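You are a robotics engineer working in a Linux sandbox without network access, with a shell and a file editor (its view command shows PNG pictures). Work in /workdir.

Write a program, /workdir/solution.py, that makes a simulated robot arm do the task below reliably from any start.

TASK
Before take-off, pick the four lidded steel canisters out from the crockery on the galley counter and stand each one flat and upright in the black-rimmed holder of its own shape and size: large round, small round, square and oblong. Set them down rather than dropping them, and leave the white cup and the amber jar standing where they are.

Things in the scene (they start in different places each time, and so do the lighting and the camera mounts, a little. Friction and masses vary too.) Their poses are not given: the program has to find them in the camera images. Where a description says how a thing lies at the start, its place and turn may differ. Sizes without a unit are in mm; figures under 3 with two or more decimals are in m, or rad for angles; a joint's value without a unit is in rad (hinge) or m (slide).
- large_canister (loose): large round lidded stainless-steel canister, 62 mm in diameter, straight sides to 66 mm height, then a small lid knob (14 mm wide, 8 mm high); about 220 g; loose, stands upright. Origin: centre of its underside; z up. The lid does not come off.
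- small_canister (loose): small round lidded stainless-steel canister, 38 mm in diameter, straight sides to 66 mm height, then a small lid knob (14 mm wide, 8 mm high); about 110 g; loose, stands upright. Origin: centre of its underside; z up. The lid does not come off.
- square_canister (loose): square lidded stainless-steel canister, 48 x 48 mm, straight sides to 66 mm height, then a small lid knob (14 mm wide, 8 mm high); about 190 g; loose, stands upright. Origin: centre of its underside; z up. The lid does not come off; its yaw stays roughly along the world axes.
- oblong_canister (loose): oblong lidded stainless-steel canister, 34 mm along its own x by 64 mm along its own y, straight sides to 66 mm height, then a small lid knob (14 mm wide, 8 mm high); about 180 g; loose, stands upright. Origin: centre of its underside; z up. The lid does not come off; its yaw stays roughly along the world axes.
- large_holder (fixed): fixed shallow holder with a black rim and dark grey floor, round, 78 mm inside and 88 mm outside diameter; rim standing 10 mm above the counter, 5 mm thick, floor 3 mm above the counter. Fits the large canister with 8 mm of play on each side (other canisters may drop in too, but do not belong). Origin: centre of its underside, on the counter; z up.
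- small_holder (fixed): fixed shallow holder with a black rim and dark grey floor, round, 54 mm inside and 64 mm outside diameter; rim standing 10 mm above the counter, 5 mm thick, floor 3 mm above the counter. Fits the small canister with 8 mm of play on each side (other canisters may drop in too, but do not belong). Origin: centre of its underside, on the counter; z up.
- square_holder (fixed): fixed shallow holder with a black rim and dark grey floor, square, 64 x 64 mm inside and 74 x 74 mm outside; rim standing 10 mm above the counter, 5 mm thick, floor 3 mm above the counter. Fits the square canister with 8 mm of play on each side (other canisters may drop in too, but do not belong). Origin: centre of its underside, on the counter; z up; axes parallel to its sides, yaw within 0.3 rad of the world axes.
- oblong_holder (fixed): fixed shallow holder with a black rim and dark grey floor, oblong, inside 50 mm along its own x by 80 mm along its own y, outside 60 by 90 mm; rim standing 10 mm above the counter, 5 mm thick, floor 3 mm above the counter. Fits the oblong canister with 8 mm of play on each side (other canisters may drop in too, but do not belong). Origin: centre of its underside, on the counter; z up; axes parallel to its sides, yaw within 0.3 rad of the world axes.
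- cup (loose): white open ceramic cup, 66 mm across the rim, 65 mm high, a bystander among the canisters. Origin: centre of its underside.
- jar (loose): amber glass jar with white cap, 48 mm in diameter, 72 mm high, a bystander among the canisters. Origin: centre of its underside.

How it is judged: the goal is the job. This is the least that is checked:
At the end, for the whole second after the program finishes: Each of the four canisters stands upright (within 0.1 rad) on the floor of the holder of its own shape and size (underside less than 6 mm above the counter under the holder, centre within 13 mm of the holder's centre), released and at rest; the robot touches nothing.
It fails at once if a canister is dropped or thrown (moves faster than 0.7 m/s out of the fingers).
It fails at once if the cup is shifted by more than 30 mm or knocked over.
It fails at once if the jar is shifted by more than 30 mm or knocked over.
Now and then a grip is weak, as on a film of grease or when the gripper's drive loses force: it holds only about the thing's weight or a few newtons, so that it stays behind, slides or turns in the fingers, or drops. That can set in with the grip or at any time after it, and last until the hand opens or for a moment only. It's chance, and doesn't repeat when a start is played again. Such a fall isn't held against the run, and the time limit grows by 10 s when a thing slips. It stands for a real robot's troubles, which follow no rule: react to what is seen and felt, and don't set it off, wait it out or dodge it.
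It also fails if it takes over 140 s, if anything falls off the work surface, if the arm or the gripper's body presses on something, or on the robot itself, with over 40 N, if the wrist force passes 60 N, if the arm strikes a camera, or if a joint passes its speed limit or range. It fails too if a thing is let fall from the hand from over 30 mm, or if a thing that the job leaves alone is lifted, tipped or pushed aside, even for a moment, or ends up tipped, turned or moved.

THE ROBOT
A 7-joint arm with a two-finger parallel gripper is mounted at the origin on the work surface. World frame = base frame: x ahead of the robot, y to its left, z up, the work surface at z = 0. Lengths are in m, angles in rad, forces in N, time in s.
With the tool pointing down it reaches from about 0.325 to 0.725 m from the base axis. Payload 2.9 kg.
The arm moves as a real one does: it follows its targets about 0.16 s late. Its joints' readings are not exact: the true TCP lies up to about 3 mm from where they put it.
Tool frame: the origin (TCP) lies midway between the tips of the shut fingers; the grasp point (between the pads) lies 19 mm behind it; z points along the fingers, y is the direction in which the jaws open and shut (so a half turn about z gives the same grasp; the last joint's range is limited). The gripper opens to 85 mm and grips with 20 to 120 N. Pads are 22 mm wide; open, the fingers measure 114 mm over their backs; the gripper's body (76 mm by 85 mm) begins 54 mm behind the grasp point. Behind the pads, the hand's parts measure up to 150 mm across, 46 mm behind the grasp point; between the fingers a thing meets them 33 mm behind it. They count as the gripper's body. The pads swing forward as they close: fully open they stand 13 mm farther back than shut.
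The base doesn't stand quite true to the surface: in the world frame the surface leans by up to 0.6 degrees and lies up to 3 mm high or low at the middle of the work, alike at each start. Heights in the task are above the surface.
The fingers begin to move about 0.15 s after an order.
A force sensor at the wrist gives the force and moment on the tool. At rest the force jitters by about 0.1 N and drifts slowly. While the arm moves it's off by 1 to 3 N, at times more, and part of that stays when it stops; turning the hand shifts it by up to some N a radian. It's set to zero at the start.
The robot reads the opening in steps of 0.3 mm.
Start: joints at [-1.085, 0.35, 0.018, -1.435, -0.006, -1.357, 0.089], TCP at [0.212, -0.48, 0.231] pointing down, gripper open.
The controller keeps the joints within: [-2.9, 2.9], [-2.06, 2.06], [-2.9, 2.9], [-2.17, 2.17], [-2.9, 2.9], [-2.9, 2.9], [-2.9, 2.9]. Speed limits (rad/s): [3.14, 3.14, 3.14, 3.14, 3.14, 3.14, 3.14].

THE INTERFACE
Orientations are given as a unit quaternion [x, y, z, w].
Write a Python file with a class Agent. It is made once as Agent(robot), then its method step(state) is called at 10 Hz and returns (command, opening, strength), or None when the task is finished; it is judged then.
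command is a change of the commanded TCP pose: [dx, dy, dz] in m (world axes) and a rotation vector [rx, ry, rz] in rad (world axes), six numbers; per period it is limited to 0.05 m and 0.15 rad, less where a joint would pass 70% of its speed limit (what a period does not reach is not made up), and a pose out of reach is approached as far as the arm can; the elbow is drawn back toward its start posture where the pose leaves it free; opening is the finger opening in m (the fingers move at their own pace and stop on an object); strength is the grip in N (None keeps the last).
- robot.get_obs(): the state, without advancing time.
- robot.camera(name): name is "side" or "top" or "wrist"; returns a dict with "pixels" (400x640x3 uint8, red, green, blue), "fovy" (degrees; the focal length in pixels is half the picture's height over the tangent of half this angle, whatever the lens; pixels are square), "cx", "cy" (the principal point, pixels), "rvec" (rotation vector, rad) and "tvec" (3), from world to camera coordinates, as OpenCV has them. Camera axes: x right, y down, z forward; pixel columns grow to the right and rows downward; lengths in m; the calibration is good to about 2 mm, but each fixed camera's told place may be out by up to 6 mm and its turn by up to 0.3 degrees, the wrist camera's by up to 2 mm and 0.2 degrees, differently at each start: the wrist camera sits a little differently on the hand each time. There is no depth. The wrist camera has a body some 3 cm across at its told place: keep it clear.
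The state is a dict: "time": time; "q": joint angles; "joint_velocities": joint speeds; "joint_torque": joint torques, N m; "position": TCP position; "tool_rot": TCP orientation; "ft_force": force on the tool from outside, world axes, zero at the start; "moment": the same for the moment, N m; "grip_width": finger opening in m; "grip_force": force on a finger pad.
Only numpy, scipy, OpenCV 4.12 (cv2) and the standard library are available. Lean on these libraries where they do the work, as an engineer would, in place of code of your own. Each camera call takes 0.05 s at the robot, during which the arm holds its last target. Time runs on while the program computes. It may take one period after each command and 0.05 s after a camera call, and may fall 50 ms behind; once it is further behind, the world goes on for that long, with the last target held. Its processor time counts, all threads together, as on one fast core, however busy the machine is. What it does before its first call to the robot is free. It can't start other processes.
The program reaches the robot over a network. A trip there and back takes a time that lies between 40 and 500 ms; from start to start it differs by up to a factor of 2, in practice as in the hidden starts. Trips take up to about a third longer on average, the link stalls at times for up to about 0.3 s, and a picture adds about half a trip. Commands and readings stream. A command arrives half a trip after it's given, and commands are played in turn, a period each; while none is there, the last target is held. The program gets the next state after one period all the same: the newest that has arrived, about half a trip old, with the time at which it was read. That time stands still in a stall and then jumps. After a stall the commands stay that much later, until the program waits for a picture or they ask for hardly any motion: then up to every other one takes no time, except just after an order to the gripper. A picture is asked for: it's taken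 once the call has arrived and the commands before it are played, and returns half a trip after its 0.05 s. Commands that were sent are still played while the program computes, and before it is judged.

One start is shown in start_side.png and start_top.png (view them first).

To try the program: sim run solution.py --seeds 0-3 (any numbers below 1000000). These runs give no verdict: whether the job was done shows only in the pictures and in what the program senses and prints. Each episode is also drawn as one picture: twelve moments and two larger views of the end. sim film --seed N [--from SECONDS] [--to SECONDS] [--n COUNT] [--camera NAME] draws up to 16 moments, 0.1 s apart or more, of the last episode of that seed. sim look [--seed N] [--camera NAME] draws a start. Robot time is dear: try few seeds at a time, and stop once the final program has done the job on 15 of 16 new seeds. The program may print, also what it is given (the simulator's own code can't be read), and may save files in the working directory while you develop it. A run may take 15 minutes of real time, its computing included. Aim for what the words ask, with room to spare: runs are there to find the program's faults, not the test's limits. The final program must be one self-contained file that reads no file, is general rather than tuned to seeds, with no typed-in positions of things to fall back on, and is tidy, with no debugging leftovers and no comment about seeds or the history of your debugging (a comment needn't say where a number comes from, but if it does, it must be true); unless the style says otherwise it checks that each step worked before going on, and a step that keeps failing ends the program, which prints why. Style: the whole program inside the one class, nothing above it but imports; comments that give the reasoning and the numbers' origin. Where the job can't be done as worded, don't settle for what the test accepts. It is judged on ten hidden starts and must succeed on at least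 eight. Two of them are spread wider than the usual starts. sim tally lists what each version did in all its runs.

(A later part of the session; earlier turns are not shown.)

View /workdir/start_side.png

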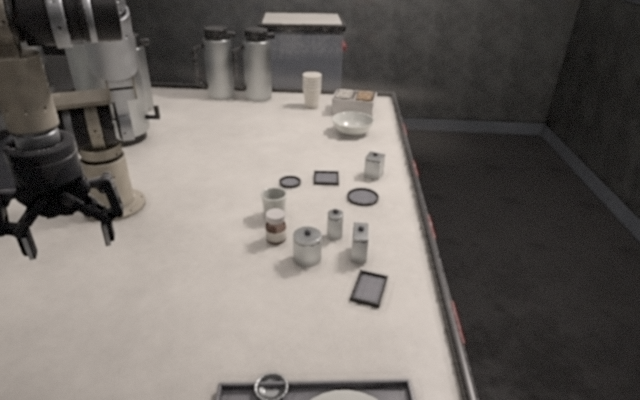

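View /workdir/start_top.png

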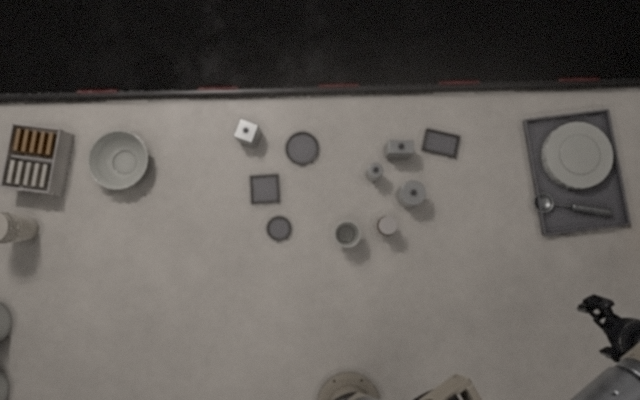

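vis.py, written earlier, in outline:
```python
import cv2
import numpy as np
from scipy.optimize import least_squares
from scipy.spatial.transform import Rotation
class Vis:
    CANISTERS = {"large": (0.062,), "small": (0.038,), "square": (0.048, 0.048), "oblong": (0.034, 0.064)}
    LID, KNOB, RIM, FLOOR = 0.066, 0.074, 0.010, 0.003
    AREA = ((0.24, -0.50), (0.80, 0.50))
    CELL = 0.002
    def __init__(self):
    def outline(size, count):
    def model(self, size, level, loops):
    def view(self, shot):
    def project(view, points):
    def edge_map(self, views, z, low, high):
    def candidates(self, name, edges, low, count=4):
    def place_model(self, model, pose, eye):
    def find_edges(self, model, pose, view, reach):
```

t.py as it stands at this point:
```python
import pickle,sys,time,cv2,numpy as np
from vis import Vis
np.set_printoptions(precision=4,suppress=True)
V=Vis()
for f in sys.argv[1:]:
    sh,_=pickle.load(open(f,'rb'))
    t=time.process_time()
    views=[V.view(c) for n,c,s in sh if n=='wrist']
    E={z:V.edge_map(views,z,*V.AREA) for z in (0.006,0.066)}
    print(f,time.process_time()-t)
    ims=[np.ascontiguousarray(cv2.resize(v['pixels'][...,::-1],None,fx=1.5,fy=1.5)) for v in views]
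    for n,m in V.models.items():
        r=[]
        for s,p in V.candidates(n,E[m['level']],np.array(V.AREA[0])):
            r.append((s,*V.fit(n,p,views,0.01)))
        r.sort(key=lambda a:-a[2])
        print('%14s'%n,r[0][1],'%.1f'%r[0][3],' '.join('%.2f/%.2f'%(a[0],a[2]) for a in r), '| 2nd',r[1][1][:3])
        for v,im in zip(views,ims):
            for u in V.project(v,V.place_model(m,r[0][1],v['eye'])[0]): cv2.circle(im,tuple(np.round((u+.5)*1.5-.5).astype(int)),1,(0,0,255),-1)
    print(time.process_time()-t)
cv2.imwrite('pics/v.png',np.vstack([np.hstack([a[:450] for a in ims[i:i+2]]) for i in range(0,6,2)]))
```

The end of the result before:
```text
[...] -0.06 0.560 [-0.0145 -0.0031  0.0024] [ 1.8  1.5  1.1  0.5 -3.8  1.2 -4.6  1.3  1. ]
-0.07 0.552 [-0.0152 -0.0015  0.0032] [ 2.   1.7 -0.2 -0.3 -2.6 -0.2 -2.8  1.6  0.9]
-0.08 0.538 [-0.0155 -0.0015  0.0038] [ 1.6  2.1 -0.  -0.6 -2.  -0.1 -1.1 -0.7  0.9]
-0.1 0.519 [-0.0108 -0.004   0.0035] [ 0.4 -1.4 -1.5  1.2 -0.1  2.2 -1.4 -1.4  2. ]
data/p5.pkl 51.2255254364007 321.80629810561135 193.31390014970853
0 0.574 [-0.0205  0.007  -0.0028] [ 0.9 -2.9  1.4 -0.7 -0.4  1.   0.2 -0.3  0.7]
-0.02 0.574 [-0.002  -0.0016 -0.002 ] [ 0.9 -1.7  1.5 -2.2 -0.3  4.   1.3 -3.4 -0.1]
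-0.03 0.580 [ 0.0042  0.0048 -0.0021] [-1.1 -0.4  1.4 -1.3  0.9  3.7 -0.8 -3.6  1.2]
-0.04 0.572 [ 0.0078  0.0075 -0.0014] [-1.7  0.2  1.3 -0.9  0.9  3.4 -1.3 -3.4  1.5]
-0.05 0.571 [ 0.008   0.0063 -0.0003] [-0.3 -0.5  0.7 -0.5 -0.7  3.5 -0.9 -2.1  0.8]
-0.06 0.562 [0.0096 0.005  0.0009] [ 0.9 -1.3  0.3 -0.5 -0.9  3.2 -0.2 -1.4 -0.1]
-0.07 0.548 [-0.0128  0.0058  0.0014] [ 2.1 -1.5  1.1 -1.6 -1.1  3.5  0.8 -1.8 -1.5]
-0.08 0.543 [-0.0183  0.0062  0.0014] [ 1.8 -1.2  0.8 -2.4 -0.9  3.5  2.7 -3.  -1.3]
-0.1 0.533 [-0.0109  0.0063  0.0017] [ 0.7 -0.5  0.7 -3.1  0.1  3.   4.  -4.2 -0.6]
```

```bash
cd /workdir; cat > t3.py <<'E'
import pickle,sys,time,cv2,numpy as np
from vis import Vis
from scipy.optimize import least_squares
from scipy.spatial.transform import Rotation as Ro
np.set_printoptions(precision=4,suppress=True,linewidth=200)
V=Vis()
for f in sys.argv[1:]:
    sh,_=pickle.load(open(f,'rb'))
    W=[c for n,c,s in sh if n=='wrist']
    views=[V.view(c) for c in W]
    E={z:V.edge_map(views,z,*V.AREA) for z in (0.006,0.066)}
    P={}
    for n,m in V.models.items():
        if n in('jar',):continue
        P[n]=max([V.fit(n,p,views,.01) for s,p in V.candidates(n,E[m['level']],np.array(V.AREA[0]))],key=lambda a:a[1])[0]
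    obs=[];X0=[]
    for j,(n,p) in enumerate(P.items()):
        X0.append(p[:3]+[0,0,V.models[n]['level']])
        for i,v in enumerate(views):
            q,s,vis=V.fit(n,p,[v],1e-5,(.007,.004,.003,.002))
            if vis>.9 and s>.35: obs.append((i,j,*V.project(v,q[:3]+[0,0,V.models[n]['level']])))
    obs=np.array(obs);I=obs[:,0].astype(int);J=obs[:,1].astype(int);X0=np.array(X0)
    fo=200/np.tan(np.radians(W[0]['fovy'])/2);c0=np.array([W[0]['cx'],W[0]['cy']])
    Rs=Ro.from_rotvec([c['rvec'] for c in W]);ts=np.array([c['tvec'] for c in W])
    def res(x,ks,rs):
        X=x[:27].reshape(9,3);w=x[27:45].reshape(6,3)
        Y=Rs[I].apply(X[J])+ts[I];Y=Ro.from_rotvec(w[I]+x[46:49]).apply(Y);u=Y[:,:2]/Y[:,2:]
        u=u*(1+x[45]*(u**2).sum(1,keepdims=True))
        return np.r_[(u*fo+c0-obs[:,2:]).ravel(),w.ravel()/rs,x[45]/ks,x[46:49]/.005]
    print(f,len(obs))
    for ks,rs in((1e-5,1e-5),(1,1e-5),(1e-5,.01),(1,.01)):
        r=least_squares(res,np.r_[X0.ravel(),np.zeros(22)],args=(ks,rs),loss='soft_l1',x_scale=.001)
        print(ks,rs,'rms %.2f'%np.sqrt((r.fun[:2*len(obs)]**2).mean()),'k1 %.3f'%r.x[45],r.x[46:],((r.x[:27].reshape(9,3)[:,2]-[V.models[n]['level'] for n in P])*1000).round(1))
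    print((r.x[27:45]*1000).round(1))
E
python3 t3.py data/p[1-5].pkl
```

```text
data/p1.pkl 26
1e-05 1e-05 rms 0.37 k1 -0.000 [-0.0025 -0.0093  0.0071] [ -4.   -5.2  -3.6  -2.9  -3.1  -7.4  82.1 -37.7  -4.5]
1 1e-05 rms 0.39 k1 -0.006 [-0.0019 -0.0082  0.0071] [ -2.5  -5.   -2.8  -2.3  -2.2  -6.9 -11.  -39.7  -4.3]
1e-05 0.01 rms 0.13 k1 -0.000 [-0.0003 -0.0008  0.0015] [ 0.6 -8.  -4.8 -6.9 -3.  -3.9 12.4 16.1 -2. ]
1 0.01 rms 0.13 k1 -0.004 [-0.0002 -0.0007  0.0014] [ 1.  -7.9 -4.6 -6.6 -2.7 -4.2 -0.6 25.6 -2.2]
[ 5.5 -1.4  3.3  1.3 -0.8 -0.5 -0.5  0.3  2.8 -2.9 -1.1 -0.5 -4.2 -1.6  1.6  0.2  1.7 -0.9]
data/p2.pkl 31
1e-05 1e-05 rms 0.64 k1 0.000 [ 0.0004 -0.0022  0.0082] [1589.2   -1.5   -2.8   -6.5   -2.4   -3.6   -4.7   -7.6   -4.6]
1 1e-05 rms 0.64 k1 0.003 [ 0.0003 -0.0022  0.0081] [-1535.4    -2.3    -3.3    -6.9    -2.8    -4.     -5.2    -7.7    -5. ]
1e-05 0.01 rms 0.56 k1 -0.000 [-0.0003 -0.0024  0.0026] [-81.4  -2.3  -2.1  -4.2  -1.9  -2.3  -4.6  -8.1  -4. ]
1 0.01 rms 0.56 k1 -0.002 [-0.0002 -0.0024  0.0027] [-163.5   -2.3   -2.3   -4.3   -2.1   -2.6   -4.6   -8.6   -4.2]
[ 2.7 -1.   1.1  1.1 -1.1  4.   0.1 -1.3  0.6 -1.2 -0.8  2.7 -3.3 -2.2  1.8 -0.4 -2.4 -0.4]
data/p3.pkl 32
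1e-05 1e-05 rms 0.48 k1 -0.000 [-0.003  -0.0046  0.0094] [-2.3 -6.2 -3.2 -1.9 -4.6 -2.1 -2.7 -5.4 -3.1]
1 1e-05 rms 0.48 k1 -0.001 [-0.0029 -0.0045  0.0094] [-2.2 -6.  -3.  -1.7 -4.6 -1.9 -2.6 -5.1 -3.1]
1e-05 0.01 rms 0.24 k1 0.000 [-0.0002 -0.0036  0.0014] [-3.4 -7.6 -1.9 -2.2  3.8 -4.9 -5.3 -5.7 -3.9]
1 0.01 rms 0.22 k1 0.008 [-0.0004 -0.0038  0.0015] [-2.8 -6.8 -2.6 -1.5  4.7 -4.3 -5.5 -6.7 -3.4]
[ 4.5 -1.8  0.5  2.  -2.4  1.  -0.9 -2.3  1.  -2.6 -0.7  4.2 -6.7 -2.9 -2.2  1.5 -2.4  1.8]
data/p4.pkl 31
1e-05 1e-05 rms 0.58 k1 0.000 [-0.0003 -0.0024  0.0115] [-3.4 -3.4 -2.  -2.4  0.8 -0.8  0.2 -1.3 -0.7]
1 1e-05 rms 0.58 k1 0.001 [-0.0004 -0.0024  0.0115] [-3.5 -3.4 -2.1 -2.5  0.7 -0.9  0.1 -1.4 -0.8]
1e-05 0.01 rms 0.40 k1 0.000 [ 0.0006 -0.0011  0.0016] [-3.1 -4.5 -2.  -2.   0.6 -0.5 -1.4 -1.4  0.1]
1 0.01 rms 0.40 k1 0.011 [ 0.0004 -0.0011  0.0017] [-4.9 -4.3 -2.5 -2.7 -1.4 -1.9 -3.2 -2.1  0.4]
[ 6.4  0.3  3.2  2.3 -0.9  0.7  0.9 -0.6  1.  -4.4 -2.1 -0.1 -5.1 -0.8 -0.8  1.6 -0.2  2.6]
data/p5.pkl 33
1e-05 1e-05 rms 0.53 k1 -0.000 [-0.0003 -0.0001  0.0105] [-50.3  -7.5  -3.5  -9.9  -2.3  -1.2  -2.4  -4.1  -2.7]
1 1e-05 rms 0.53 k1 -0.002 [-0.0002 -0.0001  0.0104] [-8.  -7.3 -3.2 -9.5 -2.1 -1.  -2.2 -4.  -2.6]
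1e-05 0.01 rms 0.37 k1 0.000 [-0.0005 -0.0003  0.0024] [-9.5 -8.6 -3.9 -9.4 -3.  -3.6 -3.7 -4.9 -2.7]
1 0.01 rms 0.37 k1 0.004 [-0.0006 -0.0004  0.0023] [16.3 -8.3 -3.8 -9.8 -2.8 -3.5 -3.6 -4.6 -2.4]
[ 4.8 -0.4  1.4  1.4  0.2  2.1 -0.8 -0.3  0.5 -3.7 -0.2  1.4 -5.   0.1  2.5  0.7 -0.9  0.7]
```

```bash
cd /workdir; python3 -c "
import pickle,numpy as np
from scipy.spatial.transform import Rotation as R
np.set_printoptions(precision=4,suppress=True,linewidth=200)
sh,log=pickle.load(open('data/p0.pkl','rb'))
for s in log[60:]: print('%.2f'%s['time'],s['position'],R.from_quat(s['tool_rot']).as_euler('zyx'),s['ft_force'].round(2),np.abs(s['joint_velocities']).max().round(3))
"
```

```text
7.30 [0.4504 0.1939 0.3025] [ 1.1501  0.0011 -3.1358] [ 0.1  -0.36 -0.23] 0.158
7.40 [0.4499 0.1997 0.3025] [ 1.1486  0.0002 -3.1367] [-0.36  0.92  0.21] 0.097
7.51 [0.4504 0.1995 0.3026] [ 1.1524  0.0003 -3.1392] [-0.01  0.16 -0.18] 0.089
7.59 [0.4508 0.199  0.3027] [ 1.1543  0.0005 -3.1404] [ 0.11  0.13 -0.17] 0.086
7.70 [0.4511 0.1983 0.3028] [1.1566 0.001  3.1412] [ 0.08  0.24 -0.2 ] 0.082
7.79 [0.4514 0.1977 0.3029] [1.1568 0.0015 3.14  ] [ 0.18  0.38 -0.22] 0.079
8.18 [0.4511 0.1981 0.3028] [1.1562 0.0006 3.1407] [ 0.1   0.29 -0.02] 0.015
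8.28 [0.451  0.1982 0.3028] [1.156  0.0003 3.1411] [ 0.12  0.25 -0.06] 0.017
8.35 [0.451  0.1977 0.3028] [1.1558 0.0002 3.1413] [-0.23 -0.01  0.31] 0.053
8.47 [0.4521 0.1946 0.2984] [ 1.1556  0.0019 -3.1405] [-0.25  0.22  0.27] 0.223
8.57 [0.4516 0.1882 0.2862] [ 1.1533 -0.0011 -3.1415] [-0.08  0.32 -0.48] 0.36
8.68 [0.4515 0.1784 0.2708] [ 1.1523 -0.0031  3.1408] [ 0.23 -0.15 -0.3 ] 0.443
8.75 [0.4517 0.1691 0.2577] [ 1.1521 -0.0033  3.1405] [0.8  0.59 0.36] 0.49
8.88 [0.4518 0.1517 0.2348] [ 1.1519 -0.0008  3.1414] [-0.38  0.13 -0.99] 0.525
8.97 [0.4518 0.1374 0.2161] [ 1.152   0.001  -3.1412] [-0.14 -0.82  0.71] 0.509
9.07 [0.4518 0.1241 0.198 ] [ 1.1524  0.0009 -3.1413] [-0.32 -0.59 -0.09] 0.429
9.18 [0.452  0.1112 0.1826] [ 1.1563  0.0007 -3.1415] [-0.   -0.36 -0.08] 0.326
9.28 [0.4523 0.1015 0.1731] [1.1628 0.0008 3.1409] [ 0.4  -0.71 -0.07] 0.215
9.38 [0.4514 0.0956 0.1672] [ 1.1664 -0.0011  3.1392] [-0.07 -0.98 -0.4 ] 0.106
9.45 [0.4514 0.0962 0.1651] [ 1.1627 -0.0004  3.1406] [-0.14 -0.33  0.  ] 0.058
9.58 [0.4507 0.1011 0.1635] [ 1.1508 -0.0001 -3.1406] [-0.14  0.01  0.08] 0.105
9.68 [0.4503 0.1024 0.1632] [ 1.1478  0.0001 -3.1403] [0.01 0.14 0.32] 0.056
9.78 [0.4505 0.0999 0.1629] [ 1.152  -0.0002  3.1415] [-0.2  -0.21 -0.05] 0.039
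10.16 [0.4503 0.0982 0.1623] [ 1.156  -0.0013  3.1413] [-0.12  0.07  0.19] 0.007
10.27 [0.4502 0.098  0.1623] [ 1.1556 -0.0013  3.1413] [-0.22  0.06  0.07] 0.025
10.33 [0.4502 0.0976 0.1623] [ 1.1541 -0.0014  3.1413] [0.03 0.02 0.04] 0.069
10.46 [0.451  0.0926 0.1624] [ 1.1507 -0.0005 -3.1412] [-0.12  0.76 -0.51] 0.2
10.54 [0.4516 0.0835 0.1616] [ 1.1513 -0.0011  3.1415] [0.59 0.32 0.23] 0.303
10.66 [0.4515 0.0646 0.1606] [ 1.1521 -0.0037  3.1407] [ 0.54 -0.31  0.34] 0.434
10.76 [0.4518 0.0444 0.1605] [ 1.1518 -0.0038  3.1407] [-0.83 -0.29  0.83] 0.517
10.86 [0.452  0.0216 0.1606] [ 1.1514 -0.0037  3.1407] [-0.6  -0.3  -0.37] 0.568
10.94 [0.4515 0.0014 0.1609] [ 1.1508 -0.0034  3.1409] [ 0.35 -0.37 -0.51] 0.585
11.06 [ 0.4494 -0.0267  0.161 ] [ 1.1507 -0.0039  3.1412] [0.15 0.23 0.12] 0.547
11.16 [ 0.4489 -0.0496  0.161 ] [ 1.1528 -0.0035  3.1415] [-0.92  0.67 -0.54] 0.502
11.26 [ 0.4489 -0.0714  0.1611] [ 1.1576 -0.0015  3.1414] [-0.39 -0.94  0.17] 0.41
11.36 [ 0.4486 -0.0875  0.1612] [ 1.1584 -0.0011  3.1409] [-0.46 -0.99  0.05] 0.308
11.45 [ 0.4487 -0.0964  0.1614] [ 1.1591 -0.0013  3.1413] [-0.17 -0.86 -0.66] 0.163
11.54 [ 0.4493 -0.1005  0.1619] [ 1.1584 -0.0007  3.1415] [ 0.01 -0.22 -0.29] 0.068
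11.66 [ 0.4498 -0.1025  0.1624] [ 1.1584 -0.0002  3.1414] [-0.08  0.02  0.25] 0.02
11.75 [ 0.4499 -0.1029  0.1626] [ 1.1589 -0.0001  3.1415] [-0.04 -0.39  0.1 ] 0.022
11.85 [ 0.4504 -0.102   0.1625] [ 1.1572  0.     -3.1408] [-0.06  0.    0.04] 0.03
11.96 [ 0.4507 -0.1014  0.1624] [ 1.1561 -0.0001 -3.1399] [ 0.36  0.12 -0.18] 0.026
```

```bash
cd /workdir; cat > solution.py <<'E'
import cv2
import numpy as np
from scipy.ndimage import gaussian_filter1d
from scipy.sparse import coo_matrix
from scipy.sparse.csgraph import dijkstra
from scipy.spatial import ConvexHull
from scipy.spatial.transform import Rotation


class Agent:
    """Stands four canisters in their holders.

    Things are found by fitting their known outlines to edges in wrist pictures: first in a
    survey from high up, then again from close by just before they matter. Each canister is
    gripped from above, carried low along a clear lane, lowered until the wrist feels the
    holder's floor, and looked at after release. The job is one generator that yields a command
    per period. Poses are (x, y, z, yaw); a thing's z is that of its underside. Units: m, rad, N, s.
    """

    # Sizes from the task: (diameter,) or (along own x, along own y).
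    CANISTERS = {"large": (0.062,), "small": (0.038,), "square": (0.048, 0.048), "oblong": (0.034, 0.064)}
    LID, KNOB, RIM, FLOOR = 0.066, 0.074, 0.010, 0.003
    PLAY, RIM_WIDTH = 0.008, 0.005
    MAX_OPENING = 0.085

    AREA = np.array([[0.22, -0.50], [0.80, 0.50]])
    CELL = 0.002
    SURVEY = ((0.51, -0.27), (0.61, -0.20), (0.63, 0.0), (0.61, 0.20), (0.51, 0.27), (0.49, 0.0))
    SURVEY_Z = 0.34
    HOVER_Z = 0.125
    GRASP_Z = 0.032
    CARRY_LOW, CARRY_HIGH = 0.019, 0.090
    GRIP = 30
    SEEN = 0.40
    TRIES = 4

    def __init__(self, robot):
        cv2.setNumThreads(1)
        self.robot = robot
        self.models = {}
        for name, size in self.CANISTERS.items():
            size = np.array(size)
            inside = size + 2 * self.PLAY
            outside = inside + 2 * self.RIM_WIDTH
            self.models[name] = self.make_model(
                size, self.LID, [(size, self.LID, self.LID, 0, 48), ((0.014,), self.LID, self.KNOB, 1, 16)])
            self.models[name + " holder"] = self.make_model(
                outside, self.RIM / 2, [(outside, 0, self.RIM, 1, 48), (inside, self.FLOOR, self.RIM, -1, 32)])
        self.models["cup"] = self.make_model(
            (0.066,), self.LID, [((0.066,), 0.065, 0.065, -1, 40), ((0.060,), 0.065, 0.065, 1, 40)])
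        self.models["jar"] = self.make_model((0.048,), self.LID, [((0.044,), 0.072, 0.072, -1, 48)])
        self.poses = {}
        self.history = []
        self.opening = self.MAX_OPENING
        self.mount = None
        self.job = self.run()

    def step(self, state):
        self.state = state
        if not self.history or state["time"] > self.history[-1]["time"]:
            self.history.append(state)
        try:
            command = next(self.job, None)
        except RuntimeError as reason:
            self.say(f"giving up: {reason}")
            return None
        return None if command is None else (command, self.opening, self.GRIP)

    def say(self, text):
        print(f"{self.state['time']:6.1f} s  {text}")

    # ---------------------------------------------------------------- the job

    def run(self):
        self.target = self.tool_pose()
        yield from self.survey()
        tries = dict.fromkeys(self.CANISTERS, 0)
        waiting = list(self.CANISTERS)
        while waiting:
            name = min(waiting, key=self.effort)
            tries[name] += 1
            if tries[name] > self.TRIES:
                raise RuntimeError(f"the {name} canister is not in its holder after {self.TRIES} tries")
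            if (yield from self.transfer(name)):
                self.say(f"the {name} canister stands in its holder")
                waiting.remove(name)

    def survey(self):
        views = []
        self.look()
        for x, y in self.SURVEY:
            yield from self.move([x, y, self.SURVEY_Z, 0.0], speed=0.4)
            yield from self.wait(3)
            views.append(self.look())
        edges = {z: self.edge_map(views, z) for z in (self.RIM / 2, self.LID)}
        for name in sorted(self.models, key=lambda n: (n == "jar", n in self.CANISTERS)):
            pose, score = self.search(name, views, edges[self.models[name]["level"]])
            self.say(f"{name} {pose.round(4)} {score:.2f}")
            if score < 0.3:
                raise RuntimeError(f"cannot find the {name}")
            self.poses[name] = pose
        spots = np.array(list(self.poses.values()))
        self.middle = spots[:, :2].mean(axis=0)
        rows = np.r_[np.c_[spots[:, :2] - self.middle, np.ones(len(spots))], 0.15 * np.eye(2, 3)]
        self.plane = np.linalg.lstsq(rows, np.r_[spots[:, 2], 0, 0], rcond=None)[0]
        self.say(f"plane {self.plane.round(4)} {self.middle.round(3)}")
        self.fence = ConvexHull(np.r_[spots[:, :2], [[0, 0]]]).equations
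        for pose in self.poses.values():
            pose[2] = self.counter(pose)

    def counter(self, spot):
        return (np.asarray(spot)[..., :2] - self.middle) @ self.plane[:2] + self.plane[2]

    def effort(self, name):
        plan = self.plan(name, self.poses[name + " holder"])
        return plan["cost"] + np.linalg.norm(self.poses[name][:2] - self.target[:2])

    def transfer(self, name):
        holder = name + " holder"
        plan = self.plan(name, self.poses[holder])
        self.say(f"{name}: " + str({k: np.round(v, 3).tolist() for k, v in plan.items() if k != "path"}))
        self.opening = plan["opening"]
        yield from self.hover(self.poses[name], plan["yaw"])
        before = self.poses[name]
        pose, score = self.fit(name, before, [self.look()], 0.006)
        self.say(f"close look {((pose - before) * 1000).round(1)} {score:.2f}")
        if score < self.SEEN:
            yield from self.find_again(name)
            return False
        self.poses[name] = pose
        yaw = plan["yaw"] + pose[3] - before[3]

        yield from self.move([*pose[:2], self.target[2] - 0.03, yaw])
        yield from self.move([*pose[:2], pose[2] + self.GRASP_Z, yaw], speed=0.12)
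        yield from self.settle(trim=True)
        yield from self.set_fingers(0.0)
        self.say(f"gripped {self.state['grip_width']:.4f} {self.state['grip_force']:.1f} {self.state['ft_force'].round(1)}")
        carried = abs(self.state["grip_width"] - plan["width"]) < 0.004 and self.note_hold(name)
        if carried:
            carried = yield from self.carry(name, plan)
        if carried:
            carried = yield from self.align(name)
        touched = yield from self.lower(name, self.FLOOR if carried else 0.0)
        expected = self.held_pose(self.look())
        yield from self.set_fingers(plan["opening"])
        yield from self.move([*self.target[:2], self.HOVER_Z, self.target[3]], speed=0.2)
        yield from self.settle()
        view = self.look()
        expected[2] = self.counter(expected) + (self.FLOOR if carried else 0.0)
        self.poses[name], score = self.fit(name, expected, [view], 0.006)
        self.say(f"after release {((self.poses[name] - expected) * 1000).round(1)} {score:.2f} touched {touched}")
        if score < self.SEEN:
            yield from self.find_again(name)
            return False
        self.poses[holder], score = self.fit(holder, self.poses[holder], [self.hide(view, name, self.poses[name])], 0.004)
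        self.say(f"off holder {((self.poses[name] - self.poses[holder]) * 1000).round(1)} {score:.2f}")
        return carried and np.linalg.norm(self.poses[name][:2] - self.poses[holder][:2]) < 0.006

    def hover(self, spot, yaw):
        yield from self.move([*spot[:2], self.HOVER_Z, yaw], speed=0.35)
        yield from self.settle(trim=True)

    def find_again(self, name):
        raise RuntimeError(f"lost the {name} canister")
        yield

    def note_hold(self, name):
        view = self.look()
        pose, score = self.fit(name, self.poses[name], [view], 0.005)
        self.say(f"hold {((pose - self.poses[name]) * 1000).round(1)} {score:.2f}")
        self.hold = view["R"] @ (pose[:3] - view["eye"]), pose[3] - view["yaw"]
        self.held_width = self.state["grip_width"]
        return score > 0.25

    def held_pose(self, view):
        return np.r_[view["eye"] + view["R"].T @ self.hold[0], view["yaw"] + self.hold[1]]

    def still_held(self, name, view):
        expected = self.held_pose(view)
        pose, score = self.fit(name, expected, [view], 0.005)
        self.say(f"held {((pose - expected) * 1000).round(1)} {score:.2f} w {self.state['grip_width']:.4f} g {self.state['grip_force']:.1f} F {self.state['ft_force'].round(1)}")
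        return score > 0.25 and np.linalg.norm(pose[:2] - expected[:2]) < 0.003 and not self.grip_lost()

    def grip_lost(self):
        return abs(self.state["grip_width"] - self.held_width) > 0.003

    def carry(self, name, plan):
        path = plan["path"].copy()
        path[:, 2] = self.counter(path) + self.GRASP_Z + plan["lift"]
        path[:, [0, 1, 3]] += np.linspace(1, 0, len(path))[:, None] * (self.target - path[0])[[0, 1, 3]]
        yield from self.move(path[0], speed=0.1)
        over_rim = self.clearance(path[:, :2], self.holders()) < self.radius(name) + 0.008
        entries = np.flatnonzero(over_rim[1:] & ~over_rim[:-1])
        stops = np.unique(np.r_[0, entries, len(path) - 1])
        for first, last in zip(stops, stops[1:]):
            yield from self.wait(2)
            if not self.still_held(name, self.look()):
                return False
            leg = path[first:last + 1]
            if not (yield from self.follow(leg, np.where(over_rim[first:last + 1], 0.08, 0.2), holding=True)):
                return False
        yield from self.settle()
        return True

    def align(self, name):
        holder = name + " holder"
        view = self.look()
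        if not self.still_held(name, view):
            return False
        held = self.held_pose(view)
        pose, score = self.fit(holder, self.poses[holder], [self.hide(view, name, held)], 0.006)
        self.say(f"holder {((pose - self.poses[holder]) * 1000).round(1)} {score:.2f}")
        if score > 0.25:
            self.poses[holder] = pose
        error = self.poses[holder] - held
        turn = self.nearest_turn(name, error[3])
        self.say(f"align {(error[:2] * 1000).round(1)} {turn:.3f}")
        yield from self.move(self.target + [*error[:2], 0, turn], speed=0.1)
        return True

    def lower(self, name, floor):
        rest = self.counter(self.target) + floor + self.GRASP_Z
        yield from self.move([*self.target[:2], rest + 0.006, self.target[3]], speed=0.1)
        yield from self.settle()
        hanging = np.mean([s["ft_force"][2] for s in self.history[-3:]])
        trace = []
        while self.target[2] > rest - 0.008:
            trace.append((round((self.state['position'][2] - rest) * 1000, 1), round(self.state["ft_force"][2] - hanging, 1)))
            if self.state["ft_force"][2] - hanging > 2.5:
                self.say(f"touch {np.array(trace).tolist()}")
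                return True
            yield self.command(self.target - [0, 0, 0.001, 0])
        self.say(f"no touch {np.array(trace).tolist()}")
        return False

    # ---------------------------------------------------------------- planning

    def holders(self):
        return [name + " holder" for name in self.CANISTERS]

    def tall_things(self, but):
        return [name for name in (*self.CANISTERS, "cup", "jar") if name != but]

    def radius(self, name):
        return np.linalg.norm(self.models[name]["size"]) / 2

    def symmetry(self, name):
        size = self.models[name]["size"]
        return 0.0 if len(size) == 1 else np.pi / 2 if size[0] == size[1] else np.pi

    def nearest_turn(self, name, angle):
        period = self.symmetry(name)
        return (angle + period / 2) % period - period / 2 if period else 0.0

    @staticmethod
    def turned(points, yaw):
        c, s = np.cos(yaw), np.sin(yaw)
        return np.stack([c * points[..., 0] - s * points[..., 1], s * points[..., 0] + c * points[..., 1]], axis=-1)

    def clearance(self, points, names):
        gaps = []
        for name in names:
            pose, size = self.poses[name], self.models[name]["size"]
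            local = self.turned(points - pose[:2], -pose[3])
            if len(size) == 1:
                gaps.append(np.linalg.norm(local, axis=-1) - size[0] / 2)
            else:
                beyond = np.abs(local) - size / 2
                gaps.append(np.linalg.norm(beyond.clip(0), axis=-1) + beyond.max(axis=-1).clip(None, 0))
        return np.min(gaps, axis=0)

    def fingers(self, opening, thickness):
        return np.array([[x, side * (opening / 2 + y)] for x in (-0.013, 0, 0.013)
                         for y in (0, thickness / 2, thickness) for side in (-1, 1)])

    def plan(self, name, goal):
        start, size = self.poses[name], self.models[name]["size"]
        others = self.tall_things(name)
        period = self.symmetry(name)
        options = []
        if period:
            turn = self.nearest_turn(name, goal[3] - start[3])
            for quarter in range(-4, 5):
                yaw = self.nearest_turn(name, start[3]) + quarter * np.pi / 2
                options += [(yaw, yaw + turn + k * period, size[(quarter + 1) % 2]) for k in (-1, 0, 1)]
        else:
            yaws = np.radians(np.arange(-150, 151, 15))
            options = [(a, b, size[0]) for a in yaws for b in yaws if abs(a - b) < 1.6]
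        yaw, end_yaw, width = np.array(options).T
        opening = np.minimum(width + 0.018, self.MAX_OPENING)
        cost = 0.1 * np.abs(end_yaw - yaw) + 0.03 * np.abs(yaw - self.target[3]) + 2 * width
        room = np.inf
        for spot, angle in ((start, yaw), (goal, end_yaw)):
            footprint = self.turned(np.array([self.fingers(o, 0.030) for o in opening]), angle[:, None]) + spot[:2]
            gap = self.clearance(footprint, others).min(axis=1)
            cost += 30 * (0.015 - gap).clip(0) + 100 * (-gap).clip(0)
            cost += 10 * (np.abs(angle - np.arctan2(spot[1], spot[0])) - 1.9).clip(0)
            room = np.minimum(room, gap)
        best = np.argmin(cost)
        lane = self.lane(name, start[:2], goal[:2], width[best])
        share = np.linspace(0, 1, len(lane))
        path = np.c_[lane, 0 * share, yaw[best] + share * (end_yaw[best] - yaw[best])]
        body = self.turned(self.outline(size, 24)[0], start[3] - yaw[best])
        swept = self.turned(np.r_[body, self.fingers(width[best], 0.018)], path[:, 3:]) + path[:, None, :2]
        gap = self.clearance(swept, others).min()
        low = gap > 0.008
        return dict(yaw=yaw[best], end_yaw=end_yaw[best], width=width[best], opening=opening[best], path=path,
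                    room=room[best], gap=gap,
                    lift=self.CARRY_LOW if low else self.CARRY_HIGH, cost=cost[best] + (0 if low else 2))

    def lane(self, name, start, goal, width):
        pitch = 0.01
        axes = [np.arange(low, high, pitch) for low, high in self.AREA.T]
        grid = np.stack(np.meshgrid(*axes, indexing="ij"), axis=-1)
        reach = np.linalg.norm(grid, axis=-1)
        girth = max(self.radius(name), width / 2 + 0.020)
        squeeze = (girth + 0.025 - self.clearance(grid, self.tall_things(name))).clip(0) / 0.025
        over_rim = self.clearance(grid, self.holders()) < self.radius(name) + 0.016
        outside = (grid @ self.fence[:, :2].T + self.fence[:, 2]).max(axis=-1) > 0.02
        toll = (1 + 30 * squeeze ** 2 + 4 * over_rim + 100 * (outside | (reach < 0.32) | (reach > 0.725))).ravel()
        node = np.arange(toll.size).reshape(reach.shape)
        links = []
        for dx, dy in ((1, 0), (0, 1), (1, 1), (1, -1), (2, 1), (2, -1), (1, 2), (1, -2)):
            a, b = node[:-2, 2:-2].ravel(), np.roll(node, (-dx, -dy), axis=(0, 1))[:-2, 2:-2].ravel()
            links.append((np.hypot(dx, dy) * (toll[a] + toll[b]), a, b))
        weight, a, b = (np.concatenate(part) for part in zip(*links))
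        spots = grid.reshape(-1, 2)
        first, last = (np.argmin(np.linalg.norm(spots - p, axis=1)) for p in (start, goal))
        _, previous = dijkstra(coo_matrix((weight, (a, b)), shape=(toll.size,) * 2), directed=False,
                               indices=last, return_predecessors=True)
        chain = [first]
        while chain[-1] != last:
            chain.append(previous[chain[-1]])
        corners = np.r_[[start], spots[chain[1:-1]], [goal]]
        length = np.r_[0, np.cumsum(np.linalg.norm(np.diff(corners, axis=0), axis=1))]
        marks = np.linspace(0, length[-1], int(length[-1] / 0.005) + 2)
        line = np.stack([np.interp(marks, length, c) for c in corners.T], axis=1)
        padded = np.pad(line, ((12, 12), (0, 0)), mode="reflect", reflect_type="odd")
        return gaussian_filter1d(padded, 3, axis=0)[12:-12]

    # ---------------------------------------------------------------- motion

    @staticmethod
    def attitude(yaw):
        return Rotation.from_euler("xz", [np.pi, yaw])

    def tool_pose(self):
        x_axis = Rotation.from_quat(self.state["tool_rot"]).apply([1, 0, 0])
        yaw = np.arctan2(x_axis[1], x_axis[0])
        return np.r_[self.state["position"], yaw]

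    def command(self, pose):
        change = pose - self.target
        self.target = np.array(pose)
        return np.r_[change[:3], 0, 0, change[3]]

    def wait(self, periods):
        for _ in range(periods):
            yield np.zeros(6)

    def move(self, pose, speed=0.25):
        return (yield from self.follow(np.linspace(self.target, pose, 60), speed))

    def follow(self, path, speed, holding=False):
        steps = np.diff(path, axis=0)
        length = np.maximum(np.linalg.norm(steps[:, :3], axis=1), 0.2 * np.abs(steps[:, 3])) + 1e-9
        pace = np.minimum(np.broadcast_to(speed, len(path))[1:], 1.1 * length / (np.abs(steps[:, 3]) + 1e-9))
        clock = np.r_[0, np.cumsum(length / pace)]
        ramp = 5 if pace.max() > 0.25 else 4 if length.sum() > 0.03 else 3 if length.sum() > 0.005 else 1
        ticks = np.linspace(0, clock[-1], int(np.ceil(clock[-1] / 0.1)) + 1)[1:]
        poses = np.stack([np.interp(ticks, clock, c) for c in path.T], axis=1)
        poses = np.r_[[path[0]] * (ramp - 1), poses, [path[-1]] * (ramp - 1)] if ramp > 1 else poses
        force = self.state["ft_force"]
        for i in range(len(poses) - ramp + 1):
            if holding and (self.grip_lost() or np.linalg.norm(self.state["ft_force"] - force) > 8):
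                self.say(f"stopped: w {self.state['grip_width']:.4f} F {self.state['ft_force'].round(1)}")
                return False
            yield self.command(poses[i:i + ramp].mean(axis=0))
        return True

    def settle(self, trim=False):
        for _ in range(2):
            for count in range(20):
                recent = np.array([s["position"] for s in self.history[-3:]])
                if count >= 3 and np.ptp(recent, axis=0).max() < 0.0012 and np.linalg.norm(recent[-1] - self.target[:3]) < 0.005 + 0.002 * (count - 6) * (count > 6):
                    break
                yield np.zeros(6)
            error = self.target[:3] - recent.mean(axis=0)
            twist = (self.attitude(self.target[3]) * Rotation.from_quat(self.state["tool_rot"]).inv()).as_rotvec()
            if not trim or (np.abs(error).max() < 0.0015 and np.abs(twist).max() < 0.008):
                return
            self.say(f"trim {(error * 1000).round(1)} {twist.round(3)}")
            yield np.r_[error.clip(-0.02, 0.02), twist.clip(-0.1, 0.1)]
            trim = False

    def set_fingers(self, opening):
        start = self.state["grip_width"]
        self.opening = opening
        for _ in range(25):
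            yield np.zeros(6)
            widths = [s["grip_width"] for s in self.history[-2:]]
            if abs(widths[-1] - opening) < 0.002 or (abs(widths[-1] - start) > 0.003 and np.ptp(widths) < 0.0005 and opening == 0):
                return

    # ---------------------------------------------------------------- vision

    @staticmethod
    def outline(size, count):
        if len(size) == 1:
            angle = np.arange(count) * 2 * np.pi / count
            normal = np.c_[np.cos(angle), np.sin(angle)]
            return normal * size[0] / 2, normal
        normal = np.repeat([[1.0, 0], [0, 1], [-1, 0], [0, -1]], count // 4, axis=0)
        along = np.tile(np.linspace(-0.9, 0.9, count // 4), 4)[:, None]
        return (normal + along * normal[:, ::-1]) * np.array(size) / 2, normal

    def make_model(self, size, level, loops):
        rows = np.vstack([np.c_[np.hstack(self.outline(loop, count)), np.tile([low, high, sign, i], (count, 1))]
                          for i, (loop, low, high, sign, count) in enumerate(loops)])
        return dict(size=np.array(size), level=level, point=rows[:, :2], normal=rows[:, 2:4], low=rows[:, 4],
                    high=rows[:, 5], sign=rows[:, 6], loop=rows[:, 7].astype(int))

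    def look(self):
        shot = self.robot.camera("wrist")
        return self.make_view(shot, self.robot.get_obs())

    def make_view(self, shot, state):
        focal = len(shot["pixels"]) / 2 / np.tan(np.radians(shot["fovy"]) / 2)
        K = np.array([[focal, 0, shot["cx"]], [0, focal, shot["cy"]], [0, 0, 1]])
        R = Rotation.from_rotvec(shot["rvec"]).as_matrix()
        P = K @ np.c_[R, shot["tvec"]]
        if self.mount is None:
            self.mount = P @ np.r_[np.c_[Rotation.from_quat(state["tool_rot"]).as_matrix(), state["position"]], [[0, 0, 0, 1]]]
        grey = cv2.cvtColor(shot["pixels"], cv2.COLOR_RGB2GRAY).astype(np.float32)
        grey = np.log(cv2.GaussianBlur(grey, (0, 0), 0.7) + 25)
        half = state["grip_width"] / 2
        tip = -0.013 * (2 * half / self.MAX_OPENING) ** 2.5
        for side in (-1, 1):
            finger = [(x * depth, side * (half + y), tip + z) for x in (-1, 1)
                      for depth, y, z in ((0.013, -0.001, 0.002), (0.013, 0.011, 0.002), (0.016, -0.001, -0.04), (0.02, 0.04, -0.04))]
            self.blank(grey, self.project(self.mount, np.array(finger)))
        return dict(grey=grey, P=P, R=R, eye=-R.T @ shot["tvec"], yaw=np.arctan2(R[0, 1], R[0, 0]), pixels=shot["pixels"])

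    @staticmethod
    def project(P, points):
        pixel = points @ P[:, :3].T + P[:, 3]
        return pixel[..., :2] / pixel[..., 2:]

    @staticmethod
    def blank(grey, pixels):
        cv2.fillConvexPoly(grey, cv2.convexHull(np.round(pixels).astype(np.int32)), np.nan)

    def hide(self, view, name, pose):
        ring = self.turned(self.outline(self.models[name]["size"] + 0.002, 32)[0], pose[3]) + pose[:2]
        body = np.vstack([np.c_[ring, np.full(len(ring), pose[2] + z)] for z in (0, self.LID)])
        grey = view["grey"].copy()
        self.blank(grey, self.project(view["P"], body))
        return dict(view, grey=grey)

    def flatten(self, view, image, z, pitch):
        shape = np.round((self.AREA[1] - self.AREA[0]) / pitch).astype(int)
        x, y = self.AREA[0] + (pitch - self.CELL) / 2
        grid = np.array([[pitch, 0, x], [0, pitch, y], [0, 0, z], [0, 0, 1]])
        return cv2.warpPerspective(image, view["P"] @ grid, tuple(shape),
                                   flags=cv2.INTER_LINEAR | cv2.WARP_INVERSE_MAP, borderValue=np.nan)

    def edge_map(self, views, z):
        total = seen = 0
        for view in views:
            flat = self.flatten(view, view["grey"], z, self.CELL / 2)
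            gx, gy = (cv2.Sobel(flat, -1, *order, scale=1 / 8) for order in ((1, 0), (0, 1)))
            power = gx * gx + gy * gy + 0.02 ** 2
            size = np.sqrt(power)
            field = cv2.merge([gx / size, gy / size, (gx * gx - gy * gy) / power, 2 * gx * gy / power])
            field = cv2.resize(field, None, fx=0.5, fy=0.5, interpolation=cv2.INTER_AREA)
            seen = seen + np.isfinite(field[..., :1]).astype(np.float32)
            total = total + cv2.patchNaNs(field)
        return total / (seen + 0.5)

    def amber_map(self, views):
        maps = []
        for view in views:
            colour = cv2.blur(view["pixels"], (3, 3)).astype(np.float32)
            warmth = (colour[..., 0] - colour[..., 2]) / (colour.sum(axis=2) + 60) + 0 * view["grey"]
            warmth = (warmth - np.nanmedian(warmth[::8, ::8]) - 0.03).clip(0)
            maps.append(np.nan_to_num(self.flatten(view, warmth, 0.045, self.CELL)))
        return cv2.GaussianBlur(np.max(maps, axis=0), (0, 0), 0.02 / self.CELL)

    def search(self, name, views, edges):
        model = self.models[name]
        half = int(self.radius(name) / self.CELL) + 2
        yaws = np.arange(0, self.symmetry(name) + 0.01, np.pi / 20)
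        if name in self.holders() and len(yaws) > 1:
            yaws = np.arange(-0.36, 0.37, 0.12)
        scores = []
        for yaw in yaws:
            col, row = np.round(self.turned(model["point"], yaw) / self.CELL + half).astype(int).T
            (nx, ny), sign = self.turned(model["normal"], yaw).T, model["sign"]
            stencil = np.zeros((2 * half + 1, 2 * half + 1, 4), np.float32)
            np.add.at(stencil, (row, col), np.c_[sign * nx, sign * ny, (sign == 0) * (nx * nx - ny * ny), (sign == 0) * 2 * nx * ny])
            scores.append(cv2.matchTemplate(edges, stencil, cv2.TM_CCORR))
        best, which = np.max(scores, axis=0), np.argmax(scores, axis=0)
        spots = self.AREA[0] + (np.indices(best.shape)[::-1].transpose(1, 2, 0) + half) * self.CELL
        rivals = [n for n in self.poses if n != name and not (name in self.CANISTERS and n in self.holders())]
        if rivals:
            best[self.clearance(spots, rivals) < 0.005] = 0
        if name == "jar":
            amber = self.amber_map(views)[half:-half, half:-half] * (np.linalg.norm(spots, axis=-1) < 0.76)
            best[amber < 0.4 * amber.max()] = 0
        found = []
        for _ in range(5):
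            col, row = cv2.minMaxLoc(best)[3]
            found.append(self.fit(name, np.r_[spots[row, col], 0, yaws[which[row, col]]], views, 0.005, z_spread=0.01))
            cv2.circle(best, (col, row), 10, 0, -1)
        self.ranked = sorted(round(float(f[1]), 2) for f in found)
        return max(found, key=lambda fit: fit[1])

    def place_model(self, model, pose, eye):
        point, normal = self.turned(model["point"], pose[3]) + pose[:2], self.turned(model["normal"], pose[3])
        foot_shows = np.sum((eye[:2] - point) * normal, axis=1) * model["sign"] > 0
        return np.c_[point, pose[2] + np.where(foot_shows, model["low"], model["high"])], np.c_[normal, np.zeros(len(normal))]

    def find_edges(self, model, pose, view, reach):
        point, normal = self.place_model(model, pose, view["eye"])
        step = 0.0004
        offset = np.arange(-reach - step, reach + 1.5 * step, step)
        pixel = self.project(view["P"], point[:, None] + offset[:, None] * normal[:, None]).astype(np.float32)
        profile = cv2.remap(view["grey"], pixel, None, cv2.INTER_LINEAR, borderValue=np.nan)
        visible = np.isfinite(profile[:, np.abs(offset) < 0.0015]).all(axis=1)
        slope = np.nan_to_num(profile[:, 2:] - profile[:, :-2])
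        sign = model["sign"][:, None]
        slope = np.where(sign == 0, np.abs(slope), slope * sign)
        offset = offset[1:-1]
        peak = np.argmax(slope * (1 - 0.5 * (offset / reach) ** 2), axis=1)
        strength = slope[np.arange(len(peak)), peak].clip(0)
        ray = point - view["eye"]
        arm = point[:, :2] - pose[:2]
        jacobian = np.c_[normal[:, :2], -np.sum(ray * normal, axis=1) / ray[:, 2],
                         arm[:, 0] * normal[:, 1] - arm[:, 1] * normal[:, 0]]
        return offset[peak], jacobian, visible * strength ** 2 / (strength ** 2 + 0.025 ** 2), visible, model["loop"]

    def fit(self, name, start, views, reach, z_spread=1e-5):
        model = self.models[name]
        pose = start
        prior = np.diag((0.003 / np.array([0.02, 0.02, z_spread, 0.5])) ** 2)
        for span in (reach, 0.003, 0.002):
            parts = zip(*(self.find_edges(model, pose, view, span) for view in views))
            gap, jacobian, weight, visible, loop = (np.concatenate(part) for part in parts)
            change = np.zeros(4)
            for _ in range(5):
                trust = weight / (1 + ((gap - jacobian @ change) / (span / 3)) ** 2)
                change = np.linalg.solve(jacobian.T @ (jacobian * trust[:, None]) + prior,
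                                         jacobian.T @ (trust * gap) + prior @ (start - pose))
            pose = pose + change
        agree = weight * np.exp(-0.5 * ((gap - jacobian @ change) / 0.001) ** 2)
        shares = np.bincount(loop, agree) / (np.bincount(loop, visible) + 0.15 * np.bincount(model["loop"]))
        return pose, np.prod(shares) ** (1 / len(shares))
E
cat > t.py <<'E'
import pickle,sys,time,cv2,numpy as np
from solution import Agent
np.set_printoptions(precision=4,suppress=True,linewidth=200)
for f in sys.argv[1:]:
    sh,_=pickle.load(open(f,'rb'))
    W=[(c,s) for n,c,s in sh if n=='wrist']
    A=Agent(None); A.state=W[0][1]; A.target=A.tool_pose()
    it=iter([W[0]]+W); A.look=lambda: A.make_view(*next(it))
    A.say=lambda t:print(t,A.ranked[:-1][-1:])
    t=time.process_time()
    for _ in A.survey(): pass
    print(f,time.process_time()-t)
    for n in A.CANISTERS:
        t=time.process_time();p=A.plan(n,A.poses[n+' holder']);print(n,{k:np.round(v,3).tolist() for k,v in p.items() if k!='path'},len(p['path']),round(time.process_time()-t,3))
E
python3 t.py data/p[1-5].pkl
```

```text
large holder [ 0.6271 -0.1382 -0.0044 -0.    ] 0.64 [0.37]
small holder [ 0.4984 -0.2383 -0.0046 -0.    ] 0.66 [0.39]
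square holder [ 0.4099  0.1928  0.001  -0.2169] 0.61 [0.3]
oblong holder [ 0.4267 -0.3373 -0.004   0.0946] 0.67 [0.32]
cup [ 0.6315  0.1098 -0.0041 -0.    ] 0.55 [0.21]
large [ 0.6262  0.246  -0.0016 -0.    ] 0.58 [0.39]
small [ 0.5471 -0.0875 -0.0043  0.    ] 0.62 [0.38]
square [ 0.5537 -0.0077 -0.0039  0.0778] 0.60 [0.29]
oblong [ 0.6165 -0.365  -0.0063  2.9741] 0.63 [0.34]
jar [ 0.4922  0.1379 -0.004   0.    ] 0.58 [0.12]
plane [-0.0082  0.0062 -0.0036] [ 0.543 -0.049] [0.12]
data/p1.pkl 1.892977539
large {'yaw': 0.0, 'end_yaw': 0.0, 'width': 0.062, 'opening': 0.08, 'room': 0.033, 'gap': 0.015, 'lift': 0.019, 'cost': 0.124} 160 0.016
small {'yaw': 0.785, 'end_yaw': 0.785, 'width': 0.038, 'opening': 0.056, 'room': 0.016, 'gap': 0.019, 'lift': 0.019, 'cost': 0.1} 34 0.015
square {'yaw': 1.649, 'end_yaw': 1.354, 'width': 0.048, 'opening': 0.066, 'room': 0.013, 'gap': 0.029, 'lift': 0.019, 'cost': 0.232} 62 0.008
oblong {'yaw': -1.738, 'end_yaw': -1.476, 'width': 0.034, 'opening': 0.052, 'room': 0.222, 'gap': 0.192, 'lift': 0.019, 'cost': 0.146} 42 0.008
large holder [ 0.5781  0.3098 -0.0042  0.    ] 0.66 [0.37]
small holder [ 0.6855 -0.1992 -0.0071 -0.    ] 0.68 [0.43]
square holder [ 0.5575 -0.0114 -0.0028 -0.2141] 0.68 [0.37]
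oblong holder [ 0.4626  0.1743 -0.0026 -0.1652] 0.66 [0.31]
cup [ 0.6559 -0.0451 -0.0055 -0.    ] 0.48 [0.3]
large [ 0.3674 -0.3735 -0.0034 -0.    ] 0.59 [0.43]
small [ 0.4468  0.0665 -0.0032 -0.    ] 0.61 [0.36]
square [ 0.5064 -0.1068 -0.0033  0.1873] 0.64 [0.37]
oblong [ 0.6887  0.0728 -0.0053  3.0981] 0.56 [0.36]
jar [ 0.4615 -0.0072 -0.0027 -0.    ] 0.32 [0.24]
plane [-0.0098  0.0024 -0.004 ] [ 0.541 -0.012] [0.24]
data/p2.pkl 1.9152590090000001
large {'yaw': 0.0, 'end_yaw': 0.0, 'width': 0.062, 'opening': 0.08, 'room': 0.157, 'gap': 0.046, 'lift': 0.019, 'cost': 0.124} 166 0.014
small {'yaw': -0.785, 'end_yaw': -0.785, 'width': 0.038, 'opening': 0.056, 'room': 0.026, 'gap': 0.026, 'lift': 0.019, 'cost': 0.1} 121 0.014
square {'yaw': 0.187, 'end_yaw': -0.214, 'width': 0.048, 'opening': 0.066, 'room': 0.021, 'gap': 0.041, 'lift': 0.019, 'cost': 0.142} 27 0.008
oblong {'yaw': 1.527, 'end_yaw': 1.406, 'width': 0.034, 'opening': 0.052, 'room': 0.073, 'gap': 0.045, 'lift': 0.019, 'cost': 0.126} 52 0.008
large holder [ 0.6021  0.0527 -0.0041  0.    ] 0.61 [0.34]
small holder [ 0.4342 -0.0972 -0.0017  0.    ] 0.60 [0.4]
square holder [ 0.5718 -0.0631 -0.0019 -0.2026] 0.66 [0.42]
oblong holder [ 0.6399 -0.3053 -0.0042 -0.0974] 0.68 [0.31]
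cup [ 0.6437 -0.1579 -0.0043 -0.    ] 0.56 [0.31]
large [ 0.4884  0.0839 -0.0008 -0.    ] 0.59 [0.47]
small [ 0.3869 -0.2992 -0.0031 -0.    ] 0.63 [0.4]
square [0.4918 0.3159 0.0021 0.485 ] 0.59 [0.37]
oblong [ 0.7167 -0.015  -0.0045  0.0971] 0.57 [0.34]
jar [ 0.6389  0.2542 -0.0035 -0.    ] 0.56 [0.16]
plane [-0.0102  0.0056 -0.0026] [ 0.561 -0.023] [0.16]
data/p3.pkl 1.8140056159999993
large {'yaw': 0.0, 'end_yaw': 0.0, 'width': 0.062, 'opening': 0.08, 'room': 0.082, 'gap': 0.071, 'lift': 0.019, 'cost': 0.124} 27 0.013
small {'yaw': 0.0, 'end_yaw': 0.0, 'width': 0.038, 'opening': 0.056, 'room': 0.099, 'gap': 0.119, 'lift': 0.019, 'cost': 0.076} 44 0.013
square {'yaw': 0.485, 'end_yaw': -0.203, 'width': 0.048, 'opening': 0.066, 'room': 0.045, 'gap': 0.026, 'lift': 0.019, 'cost': 0.179} 104 0.008
oblong {'yaw': -1.474, 'end_yaw': -1.668, 'width': 0.034, 'opening': 0.052, 'room': 0.093, 'gap': 0.025, 'lift': 0.019, 'cost': 0.132} 91 0.007
large holder [0.4191 0.1807 0.001  0.    ] 0.59 [0.39]
small holder [ 0.4542  0.0228 -0.0021 -0.    ] 0.61 [0.4]
square holder [ 0.4642 -0.2617 -0.0016  0.0866] 0.65 [0.34]
oblong holder [ 0.5248 -0.1072 -0.0018 -0.0098] 0.62 [0.26]
cup [ 0.6358  0.1591 -0.0026  0.    ] 0.50 [0.19]
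large [ 0.5789 -0.238  -0.0027 -0.    ] 0.56 [0.48]
small [ 0.6331  0.0231 -0.0036  0.    ] 0.56 [0.47]
square [ 0.524   0.2957 -0.0024  1.4343] 0.57 [0.34]
oblong [ 0.5439 -0.331  -0.0028  2.583 ] 0.60 [0.33]
jar [ 0.6048  0.2893 -0.0002  0.    ] 0.39 [0.17]
plane [-0.0073  0.0025 -0.0019] [0.538 0.003] [0.17]
data/p4.pkl 1.8109131450000007
large {'yaw': 0.524, 'end_yaw': 0.524, 'width': 0.062, 'opening': 0.08, 'room': 0.028, 'gap': 0.031, 'lift': 0.019, 'cost': 0.14} 103 0.015
small {'yaw': 0.0, 'end_yaw': 0.0, 'width': 0.038, 'opening': 0.056, 'room': 0.045, 'gap': 0.066, 'lift': 0.019, 'cost': 0.076} 39 0.014
square {'yaw': -0.137, 'end_yaw': 0.087, 'width': 0.048, 'opening': 0.066, 'room': 0.039, 'gap': 0.033, 'lift': 0.019, 'cost': 0.122} 129 0.009
oblong {'yaw': 1.012, 'end_yaw': 1.561, 'width': 0.034, 'opening': 0.052, 'room': 0.054, 'gap': 0.021, 'lift': 0.019, 'cost': 0.153} 52 0.008
large holder [ 0.5067 -0.0597 -0.0058  0.    ] 0.60 [0.38]
small holder [ 0.7132 -0.1032 -0.0077  0.    ] 0.58 [0.37]
square holder [ 0.5516  0.2465 -0.0011  0.0989] 0.61 [0.31]
oblong holder [ 0.5044  0.367  -0.0002 -0.0436] 0.57 [0.34]
cup [ 0.4566 -0.1531 -0.0022 -0.    ] 0.55 [0.35]
large [ 0.4692 -0.3622 -0.0028  0.    ] 0.61 [0.46]
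small [ 0.6122  0.0523 -0.003  -0.    ] 0.57 [0.33]
square [ 0.5337  0.0911 -0.0028  1.4195] 0.57 [0.33]
oblong [ 0.6086  0.1457 -0.0033  0.073 ] 0.59 [0.39]
jar [ 0.5717 -0.2287 -0.0053 -0.    ] 0.53 [0.11]
plane [-0.0134  0.0057 -0.0034] [ 0.553 -0.   ] [0.11]
data/p5.pkl 1.885596736
large {'yaw': 0.262, 'end_yaw': 0.262, 'width': 0.062, 'opening': 0.08, 'room': 0.027, 'gap': 0.028, 'lift': 0.019, 'cost': 0.132} 101 0.014
small {'yaw': -0.785, 'end_yaw': -0.785, 'width': 0.038, 'opening': 0.056, 'room': 0.02, 'gap': 0.027, 'lift': 0.019, 'cost': 0.1} 39 0.014
square {'yaw': -0.151, 'end_yaw': 0.099, 'width': 0.048, 'opening': 0.066, 'room': 0.021, 'gap': 0.034, 'lift': 0.019, 'cost': 0.126} 36 0.007
oblong {'yaw': 1.644, 'end_yaw': 1.527, 'width': 0.034, 'opening': 0.052, 'room': 0.016, 'gap': 0.022, 'lift': 0.019, 'cost': 0.129} 84 0.008
```

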